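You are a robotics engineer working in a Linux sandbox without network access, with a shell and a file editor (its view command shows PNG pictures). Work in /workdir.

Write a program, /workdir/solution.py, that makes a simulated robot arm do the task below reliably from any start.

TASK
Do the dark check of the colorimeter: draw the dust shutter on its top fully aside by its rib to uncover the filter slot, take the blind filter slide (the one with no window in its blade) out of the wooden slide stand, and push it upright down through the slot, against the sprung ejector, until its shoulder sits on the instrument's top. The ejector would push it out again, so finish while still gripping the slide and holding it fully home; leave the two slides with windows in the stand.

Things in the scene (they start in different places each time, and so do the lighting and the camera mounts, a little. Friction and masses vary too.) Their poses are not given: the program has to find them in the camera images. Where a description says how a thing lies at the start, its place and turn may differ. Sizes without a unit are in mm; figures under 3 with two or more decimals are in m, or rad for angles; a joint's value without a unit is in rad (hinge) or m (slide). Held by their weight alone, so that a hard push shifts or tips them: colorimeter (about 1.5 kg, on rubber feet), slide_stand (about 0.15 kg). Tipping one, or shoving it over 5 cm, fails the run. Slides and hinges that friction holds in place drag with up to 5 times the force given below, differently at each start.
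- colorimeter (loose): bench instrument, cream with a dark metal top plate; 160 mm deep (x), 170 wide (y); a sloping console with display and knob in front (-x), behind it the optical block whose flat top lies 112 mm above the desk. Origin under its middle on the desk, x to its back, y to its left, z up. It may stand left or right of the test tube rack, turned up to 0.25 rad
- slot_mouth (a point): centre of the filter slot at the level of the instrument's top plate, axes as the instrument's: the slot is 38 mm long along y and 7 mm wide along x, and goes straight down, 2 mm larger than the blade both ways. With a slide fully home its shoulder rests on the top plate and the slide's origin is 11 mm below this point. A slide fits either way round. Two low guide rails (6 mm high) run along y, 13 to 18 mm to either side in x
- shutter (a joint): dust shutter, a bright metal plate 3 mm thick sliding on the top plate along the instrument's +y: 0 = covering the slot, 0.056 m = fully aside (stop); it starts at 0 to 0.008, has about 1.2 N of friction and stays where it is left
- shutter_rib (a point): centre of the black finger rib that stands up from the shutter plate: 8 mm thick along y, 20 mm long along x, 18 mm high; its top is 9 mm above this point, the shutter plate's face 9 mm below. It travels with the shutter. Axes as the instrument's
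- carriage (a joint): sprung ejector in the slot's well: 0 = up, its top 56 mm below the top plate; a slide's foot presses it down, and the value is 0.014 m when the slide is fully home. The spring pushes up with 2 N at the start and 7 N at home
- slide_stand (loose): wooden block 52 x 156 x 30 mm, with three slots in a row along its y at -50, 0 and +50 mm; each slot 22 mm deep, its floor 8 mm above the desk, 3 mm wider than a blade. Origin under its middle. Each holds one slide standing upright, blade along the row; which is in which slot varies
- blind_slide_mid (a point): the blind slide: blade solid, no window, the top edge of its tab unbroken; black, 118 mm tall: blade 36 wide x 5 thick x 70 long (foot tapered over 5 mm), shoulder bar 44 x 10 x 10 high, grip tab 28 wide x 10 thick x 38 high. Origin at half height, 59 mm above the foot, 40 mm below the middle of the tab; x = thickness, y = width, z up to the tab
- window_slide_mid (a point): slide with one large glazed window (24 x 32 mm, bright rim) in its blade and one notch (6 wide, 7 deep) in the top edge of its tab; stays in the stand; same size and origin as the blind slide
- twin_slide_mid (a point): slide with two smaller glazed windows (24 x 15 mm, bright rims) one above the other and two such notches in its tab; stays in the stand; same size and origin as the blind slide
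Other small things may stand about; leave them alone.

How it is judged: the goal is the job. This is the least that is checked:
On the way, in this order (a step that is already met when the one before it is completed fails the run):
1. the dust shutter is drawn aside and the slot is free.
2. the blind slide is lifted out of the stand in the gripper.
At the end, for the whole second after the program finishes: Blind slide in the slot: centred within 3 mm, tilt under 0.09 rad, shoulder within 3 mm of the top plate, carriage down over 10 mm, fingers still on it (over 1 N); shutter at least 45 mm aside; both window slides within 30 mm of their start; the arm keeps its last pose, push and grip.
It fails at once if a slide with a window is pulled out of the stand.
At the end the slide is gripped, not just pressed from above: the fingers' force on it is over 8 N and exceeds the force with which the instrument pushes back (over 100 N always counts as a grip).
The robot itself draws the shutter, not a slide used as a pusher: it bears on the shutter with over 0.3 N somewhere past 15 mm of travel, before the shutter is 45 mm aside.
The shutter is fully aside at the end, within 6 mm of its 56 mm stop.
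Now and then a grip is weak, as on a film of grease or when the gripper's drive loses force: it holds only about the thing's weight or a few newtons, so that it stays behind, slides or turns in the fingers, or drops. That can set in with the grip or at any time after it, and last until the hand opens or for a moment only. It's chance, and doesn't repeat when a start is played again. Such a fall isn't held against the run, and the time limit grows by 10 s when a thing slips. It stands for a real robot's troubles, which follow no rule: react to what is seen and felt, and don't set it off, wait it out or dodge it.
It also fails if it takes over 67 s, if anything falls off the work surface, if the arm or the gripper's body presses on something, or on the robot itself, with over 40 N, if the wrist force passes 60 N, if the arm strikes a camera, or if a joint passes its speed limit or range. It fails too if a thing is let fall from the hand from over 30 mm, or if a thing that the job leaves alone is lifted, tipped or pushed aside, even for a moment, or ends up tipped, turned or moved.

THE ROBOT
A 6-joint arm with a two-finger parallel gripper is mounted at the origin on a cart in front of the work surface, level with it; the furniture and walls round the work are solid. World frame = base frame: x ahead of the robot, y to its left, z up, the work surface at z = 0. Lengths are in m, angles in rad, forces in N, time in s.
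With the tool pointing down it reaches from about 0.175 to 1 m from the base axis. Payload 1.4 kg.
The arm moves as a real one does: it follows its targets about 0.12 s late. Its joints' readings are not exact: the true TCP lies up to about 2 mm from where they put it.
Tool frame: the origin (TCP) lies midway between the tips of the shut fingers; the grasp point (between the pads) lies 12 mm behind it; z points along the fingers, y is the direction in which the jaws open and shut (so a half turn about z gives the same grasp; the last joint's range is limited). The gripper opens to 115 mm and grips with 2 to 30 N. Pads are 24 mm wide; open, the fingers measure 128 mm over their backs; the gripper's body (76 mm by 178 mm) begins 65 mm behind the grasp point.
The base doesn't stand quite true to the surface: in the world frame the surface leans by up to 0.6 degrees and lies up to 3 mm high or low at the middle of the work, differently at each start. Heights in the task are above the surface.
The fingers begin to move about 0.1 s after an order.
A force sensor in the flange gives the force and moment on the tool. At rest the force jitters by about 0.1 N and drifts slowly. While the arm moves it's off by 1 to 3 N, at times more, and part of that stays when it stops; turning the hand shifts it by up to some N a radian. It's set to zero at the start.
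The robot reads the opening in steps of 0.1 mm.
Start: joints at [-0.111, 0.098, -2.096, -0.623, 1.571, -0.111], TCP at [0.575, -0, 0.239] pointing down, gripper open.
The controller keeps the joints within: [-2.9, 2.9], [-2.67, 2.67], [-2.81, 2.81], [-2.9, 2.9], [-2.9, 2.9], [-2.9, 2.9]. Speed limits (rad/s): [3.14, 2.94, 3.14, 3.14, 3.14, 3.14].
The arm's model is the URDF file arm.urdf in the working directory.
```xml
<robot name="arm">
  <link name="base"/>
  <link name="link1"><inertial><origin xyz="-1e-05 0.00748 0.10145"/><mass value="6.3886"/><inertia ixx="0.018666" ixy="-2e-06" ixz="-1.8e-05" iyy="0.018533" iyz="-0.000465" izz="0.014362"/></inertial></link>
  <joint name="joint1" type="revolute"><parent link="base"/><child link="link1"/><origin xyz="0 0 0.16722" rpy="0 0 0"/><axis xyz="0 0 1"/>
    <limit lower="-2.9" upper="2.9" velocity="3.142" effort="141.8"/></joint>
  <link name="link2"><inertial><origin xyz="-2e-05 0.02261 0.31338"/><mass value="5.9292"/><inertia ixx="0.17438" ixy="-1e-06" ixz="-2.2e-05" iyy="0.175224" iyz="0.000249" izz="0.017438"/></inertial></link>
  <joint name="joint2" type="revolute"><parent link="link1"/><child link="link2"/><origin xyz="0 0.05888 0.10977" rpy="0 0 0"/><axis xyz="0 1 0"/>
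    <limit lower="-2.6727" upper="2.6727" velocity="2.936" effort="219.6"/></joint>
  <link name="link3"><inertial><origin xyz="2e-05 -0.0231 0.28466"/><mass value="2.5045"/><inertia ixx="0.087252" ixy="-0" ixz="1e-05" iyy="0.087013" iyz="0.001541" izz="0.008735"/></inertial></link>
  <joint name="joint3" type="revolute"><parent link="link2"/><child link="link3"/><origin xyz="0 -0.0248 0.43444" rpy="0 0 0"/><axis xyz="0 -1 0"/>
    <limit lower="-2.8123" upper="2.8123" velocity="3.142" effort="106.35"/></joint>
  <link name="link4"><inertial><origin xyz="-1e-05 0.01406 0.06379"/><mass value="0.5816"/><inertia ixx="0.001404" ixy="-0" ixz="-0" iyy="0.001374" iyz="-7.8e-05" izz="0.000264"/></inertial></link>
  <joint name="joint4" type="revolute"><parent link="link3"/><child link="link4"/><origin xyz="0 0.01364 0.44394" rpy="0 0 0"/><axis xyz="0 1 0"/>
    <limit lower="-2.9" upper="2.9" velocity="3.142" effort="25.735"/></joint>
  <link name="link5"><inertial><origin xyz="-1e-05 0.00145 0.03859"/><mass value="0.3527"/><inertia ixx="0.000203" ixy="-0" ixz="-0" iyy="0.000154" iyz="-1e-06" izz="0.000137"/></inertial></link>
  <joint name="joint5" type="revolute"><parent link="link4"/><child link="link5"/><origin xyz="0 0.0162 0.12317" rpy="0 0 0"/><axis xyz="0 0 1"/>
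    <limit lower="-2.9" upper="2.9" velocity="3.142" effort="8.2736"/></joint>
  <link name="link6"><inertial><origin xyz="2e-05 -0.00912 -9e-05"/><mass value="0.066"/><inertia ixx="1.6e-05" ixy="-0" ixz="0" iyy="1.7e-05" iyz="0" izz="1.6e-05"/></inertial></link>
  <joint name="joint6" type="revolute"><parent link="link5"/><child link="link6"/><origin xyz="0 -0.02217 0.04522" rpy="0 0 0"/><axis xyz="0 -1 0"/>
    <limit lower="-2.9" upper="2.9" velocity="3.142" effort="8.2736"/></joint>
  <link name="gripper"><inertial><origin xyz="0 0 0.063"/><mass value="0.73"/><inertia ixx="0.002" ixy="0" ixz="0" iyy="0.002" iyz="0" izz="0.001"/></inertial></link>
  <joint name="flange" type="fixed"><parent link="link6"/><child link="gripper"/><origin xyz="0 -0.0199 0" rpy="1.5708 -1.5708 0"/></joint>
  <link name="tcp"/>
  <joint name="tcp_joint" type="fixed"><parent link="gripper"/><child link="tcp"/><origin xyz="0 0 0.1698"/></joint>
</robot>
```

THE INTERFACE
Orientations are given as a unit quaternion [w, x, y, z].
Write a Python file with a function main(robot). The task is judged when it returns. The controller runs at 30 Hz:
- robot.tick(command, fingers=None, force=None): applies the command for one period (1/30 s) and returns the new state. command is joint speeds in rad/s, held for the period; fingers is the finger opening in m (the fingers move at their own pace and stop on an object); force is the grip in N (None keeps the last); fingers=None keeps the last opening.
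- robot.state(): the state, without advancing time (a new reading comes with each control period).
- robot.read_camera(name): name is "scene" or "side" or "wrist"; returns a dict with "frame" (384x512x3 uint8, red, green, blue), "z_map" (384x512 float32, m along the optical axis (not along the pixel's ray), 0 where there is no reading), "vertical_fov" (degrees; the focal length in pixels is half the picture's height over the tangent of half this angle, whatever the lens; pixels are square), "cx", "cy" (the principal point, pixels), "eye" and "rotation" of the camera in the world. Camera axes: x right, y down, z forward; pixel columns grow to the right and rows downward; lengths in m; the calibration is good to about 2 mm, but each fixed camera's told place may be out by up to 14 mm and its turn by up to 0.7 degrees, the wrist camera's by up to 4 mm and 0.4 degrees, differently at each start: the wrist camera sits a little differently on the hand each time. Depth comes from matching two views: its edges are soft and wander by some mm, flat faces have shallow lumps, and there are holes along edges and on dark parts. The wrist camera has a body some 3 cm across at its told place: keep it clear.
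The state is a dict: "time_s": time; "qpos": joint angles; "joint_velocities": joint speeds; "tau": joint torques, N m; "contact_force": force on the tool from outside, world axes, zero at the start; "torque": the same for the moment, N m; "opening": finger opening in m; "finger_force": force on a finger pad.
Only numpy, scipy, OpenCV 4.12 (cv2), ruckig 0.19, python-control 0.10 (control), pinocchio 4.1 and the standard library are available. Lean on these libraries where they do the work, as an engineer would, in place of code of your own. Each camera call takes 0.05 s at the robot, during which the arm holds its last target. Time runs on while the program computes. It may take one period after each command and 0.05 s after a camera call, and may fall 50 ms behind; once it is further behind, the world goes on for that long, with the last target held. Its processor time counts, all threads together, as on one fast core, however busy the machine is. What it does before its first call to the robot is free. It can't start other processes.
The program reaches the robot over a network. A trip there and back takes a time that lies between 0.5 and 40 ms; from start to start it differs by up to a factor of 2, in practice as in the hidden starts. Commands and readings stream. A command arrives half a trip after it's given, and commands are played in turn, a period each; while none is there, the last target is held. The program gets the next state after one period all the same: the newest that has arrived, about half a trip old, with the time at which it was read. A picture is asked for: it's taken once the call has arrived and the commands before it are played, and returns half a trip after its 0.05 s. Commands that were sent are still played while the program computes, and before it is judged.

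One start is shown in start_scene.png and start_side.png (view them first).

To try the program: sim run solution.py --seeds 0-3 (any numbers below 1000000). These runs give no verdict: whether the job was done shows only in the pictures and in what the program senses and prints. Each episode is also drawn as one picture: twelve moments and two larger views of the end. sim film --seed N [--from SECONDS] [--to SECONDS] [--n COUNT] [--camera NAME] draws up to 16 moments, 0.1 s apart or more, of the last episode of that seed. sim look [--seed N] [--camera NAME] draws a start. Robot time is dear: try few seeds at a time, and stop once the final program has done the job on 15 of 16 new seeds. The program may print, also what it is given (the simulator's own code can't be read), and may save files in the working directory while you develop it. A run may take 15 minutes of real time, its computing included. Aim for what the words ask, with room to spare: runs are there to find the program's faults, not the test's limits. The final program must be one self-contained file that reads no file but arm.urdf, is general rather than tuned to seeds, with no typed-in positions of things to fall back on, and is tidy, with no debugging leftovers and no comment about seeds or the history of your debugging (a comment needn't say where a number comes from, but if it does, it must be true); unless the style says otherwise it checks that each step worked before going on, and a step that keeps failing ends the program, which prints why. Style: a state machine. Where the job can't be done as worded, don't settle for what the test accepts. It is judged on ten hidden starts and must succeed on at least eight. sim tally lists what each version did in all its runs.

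View /workdir/start_scene.png

View /workdir/start_side.png

```bash
cd /workdir; ls -la; sim --help; sim run --help; sim look --help; sim film --help; nproc; python -V
```

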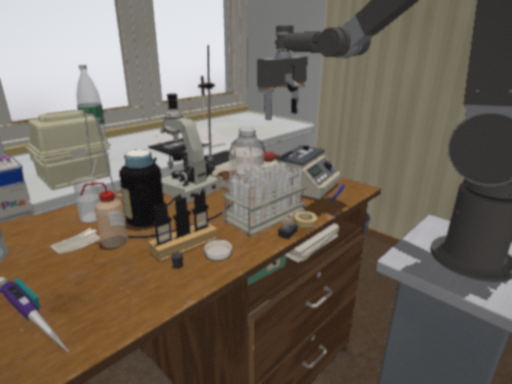

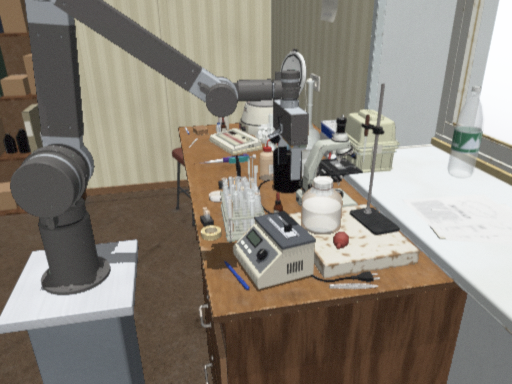

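```text
total 560
drwxr-xr-x  3 agent agent   4096 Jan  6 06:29 .
drwxr-xr-x 23 root  root    4096 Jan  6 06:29 ..
-rw-r--r--  1 agent agent   3050 Jan  1  1970 arm.urdf
drwxr-xr-x  2 agent agent   4096 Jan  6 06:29 pics
-rw-r--r--  1 agent agent 250946 Jan  1  1970 start_scene.png
-rw-r--r--  1 agent agent 302856 Jan  1  1970 start_side.png
usage: sim [-h] {run,look,film,tally} ...

positional arguments:
  {run,look,film,tally}

options:
  -h, --help            show this help message and exit
usage: sim run [-h] [--seeds SEEDS] [--film] program

positional arguments:
  program

options:
  -h, --help     show this help message and exit
  --seeds SEEDS
  --film
usage: sim look [-h] [--seed SEED] [--camera CAMERA]

options:
  -h, --help       show this help message and exit
  --seed SEED
  --camera CAMERA
usage: sim film [-h] [--seed SEED] [--from START] [--to STOP] [--n N]
                [--camera CAMERA]

options:
  -h, --help       show this help message and exit
  --seed SEED
  --from START
  --to STOP
  --n N
  --camera CAMERA
4
Python 3.13.15
```

```bash
cd /workdir; for s in 1 2 3; do sim look --seed $s; done; sim look --seed 1 --camera wrist; ls pics; sim tally; python -c "import matplotlib; print(matplotlib.__version__)"
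```

```text
picture: /workdir/pics/look_1.png
picture: /workdir/pics/look_2.png
picture: /workdir/pics/look_3.png
picture: /workdir/pics/look_4.png
look_1.png
look_2.png
look_3.png
look_4.png
no runs yet
3.11.2
```

View /workdir/pics/look_1.png

View /workdir/pics/look_2.png

View /workdir/pics/look_3.png

View /workdir/pics/look_4.png

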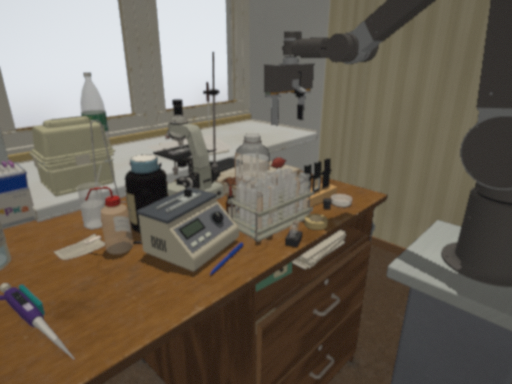

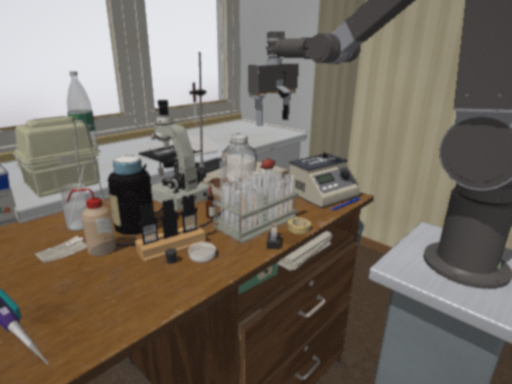

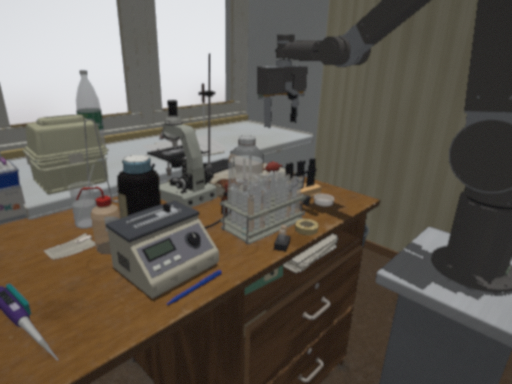

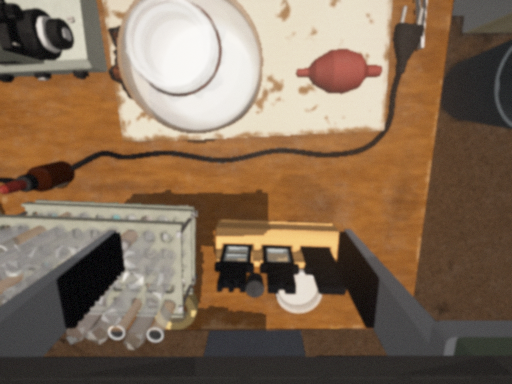

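```bash
cd /workdir; mkdir -p dev data; cat > dev/probe.py <<'E'
import numpy as np, pickle, time
def main(robot):
    s=robot.state(); print(s)
    out={'s':s}
    for n in ['scene','side','wrist']:
        c=robot.read_camera(n); out[n]=c
        print(n,{k:v for k,v in c.items() if k not in('frame','z_map')})
    pickle.dump(out,open('data/probe_%d.pkl'%(time.time()*1000),'wb'))
E
sim run dev/probe.py --seeds 0-1; ls data pics
```

```text
seed 0: ran (1.46 s)
  peaks (forces smoothed over 0.04 s; joint_speed as a share of its limit): {'wrist_N': 0.01, 'joint_speed': 0.0}
  printed:
    {'time_s': 0.0, 'qpos': array([-0.11140054,  0.097914  , -2.09715255, -0.62243384,  1.5708025 ,
           -0.11140949]), 'joint_velocities': array([ 0.00043154, -0.00025737, -0.00092863, -0.00029252, -0.00141099,
            0.00014809]), 'tau': array([-9.87041101e-02, -2.09973694e+01,  1.41307493e+01, -2.28307902e+00,
           -6.00418416e-03,  1.62274574e-03]), 'contact_force': array([0., 0., 0.]), 'torque': array([-3.68451068e-05, -5.18422424e-04,  3.13599116e-04]), 'finger_force': 0.0, 'opening': 0.11506000000000001}
    scene {'vertical_fov': 57.51609645594127, 'cx': 249.3533214900005, 'cy': 186.86367166182498, 'eye': array([-0.1095533 ,  0.81414566,  0.44844707]), 'rotation': array([ 0.2130325 , -0.28983819,  0.77535168, -0.51907683])}
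    side {'vertical_fov': 48.28762776473421, 'cx': 248.43384214261266, 'cy': 197.03773264236085, 'eye': array([ 0.25709639, -0.99670675,  0.62117012]), 'rotation': array([-0.54672021,  0.82981652, -0.10059994,  0.04879758])}
    wrist {'vertical_fov': 65.05138589203445, 'cx': 259.88261339625024, 'cy': 194.07016529331742, 'eye': array([ 0.64397476, -0.01364483,  0.38813775]), 'rotation': array([ 0.09163223,  0.70118835, -0.70107717, -0.09181086])}
seed 1: ran (1.46 s)
  peaks (forces smoothed over 0.04 s; joint_speed as a share of its limit): {'wrist_N': 0.02, 'joint_speed': 0.0}
  printed:
    {'time_s': 0.0, 'qpos': array([-0.11139855,  0.09791924, -2.09716532, -0.62242186,  1.57080126,
           -0.11139785]), 'joint_velocities': array([-0.00013048,  0.00011086, -0.00069032, -0.00046521,  0.00063641,
            0.0007616 ]), 'tau': array([-2.55730203e-02, -2.08055704e+01,  1.41999843e+01, -2.28768658e+00,
            3.60370117e-03,  3.89684210e-03]), 'contact_force': array([0., 0., 0.]), 'torque': array([0.00600881, 0.00400564, 0.00226419]), 'finger_force': 0.0, 'opening': 0.11506000000000001}
    scene {'vertical_fov': 57.51609645594127, 'cx': 249.3533214900005, 'cy': 186.86367166182498, 'eye': array([-0.08636189,  0.83759345,  0.44169743]), 'rotation': array([ 0.21366506, -0.31430428,  0.7662433 , -0.51810354])}
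    side {'vertical_fov': 48.28762776473421, 'cx': 248.43384214261266, 'cy': 197.03773264236085, 'eye': array([ 0.28018489, -0.98871428,  0.6516901 ]), 'rotation': array([-0.52787129,  0.84277375, -0.0943269 ,  0.0467626 ])}
    wrist {'vertical_fov': 65.05138589203445, 'cx': 259.88261339625024, 'cy': 194.07016529331742, 'eye': array([ 0.64397142, -0.01364924,  0.38812796]), 'rotation': array([ 0.09164052,  0.70118652, -0.70107678, -0.0918195 ])}
2 run
data:
probe_1799217023735.pkl
probe_1799217026655.pkl

pics:
look_1.png
look_2.png
look_3.png
look_4.png
```

```bash
cd /workdir; cat > dev/util.py <<'E'
import numpy as np, pickle, cv2, glob
from scipy.spatial.transform import Rotation as Ro
def rot(c):
    q=c['rotation']; return Ro.from_quat([q[1],q[2],q[3],q[0]]).as_matrix()
def cloud(c):
    z=c['z_map']; h,w=z.shape; f=h/2/np.tan(np.radians(c['vertical_fov'])/2)
    v,u=np.mgrid[:h,:w]
    P=np.stack([(u-c['cx'])/f*z,(v-c['cy'])/f*z,z],-1)
    return P@rot(c).T+c['eye'], z>0
E
cat > dev/v1.py <<'E'
import sys; sys.path.insert(0,'dev')
from util import *
import matplotlib.pyplot as plt
fs=sorted(glob.glob('data/probe*'))
fig,ax=plt.subplots(3,4,figsize=(22,15))
for j,f in enumerate(fs):
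    d=pickle.load(open(f,'rb'))
    for i,n in enumerate(['scene','side','wrist']):
        P,ok=cloud(d[n]); m=ok&(P[...,2]>-.02)&(P[...,2]<.4)
        p=P[m]; col=d[n]['frame'][m]/255; o=np.argsort(p[:,2])
        ax[i,2*j].scatter(-p[o,1],p[o,0],c=col[o],s=3); ax[i,2*j].set_xlim(-.5,.5); ax[i,2*j].set_ylim(.2,1); ax[i,2*j].set_aspect(1)
        ax[i,2*j+1].imshow(np.where(ok,P[...,2],np.nan),vmin=-.02,vmax=.2,cmap='turbo')
plt.tight_layout();plt.savefig('pics/v.png',dpi=85)
import pinocchio as pin
m=pin.buildModelFromUrdf('arm.urdf'); dd=m.createData(); pin.framesForwardKinematics(m,dd,d['s']['qpos']); T=dd.oMf[m.getFrameId('tcp')]; print(T)
print(T.rotation.T@(d['wrist']['eye']-T.translation), T.rotation.T@rot(d['wrist']))
E
python dev/v1.py
```

View /workdir/pics/v.png

```text
  R =
    0.999998  5.06961e-06  -0.00182431
 5.45995e-06           -1  0.000213963
 -0.00182431 -0.000213973    -0.999998
  p =    0.574248 8.31802e-05    0.237685

[ 0.06945248  0.01369617 -0.15058264] [[ 1.18158466e-04 -9.66816290e-01 -2.55472596e-01]
 [ 9.99999991e-01  1.28720632e-04 -2.46239299e-05]
 [ 5.66914105e-05 -2.55472590e-01  9.66816297e-01]]
```

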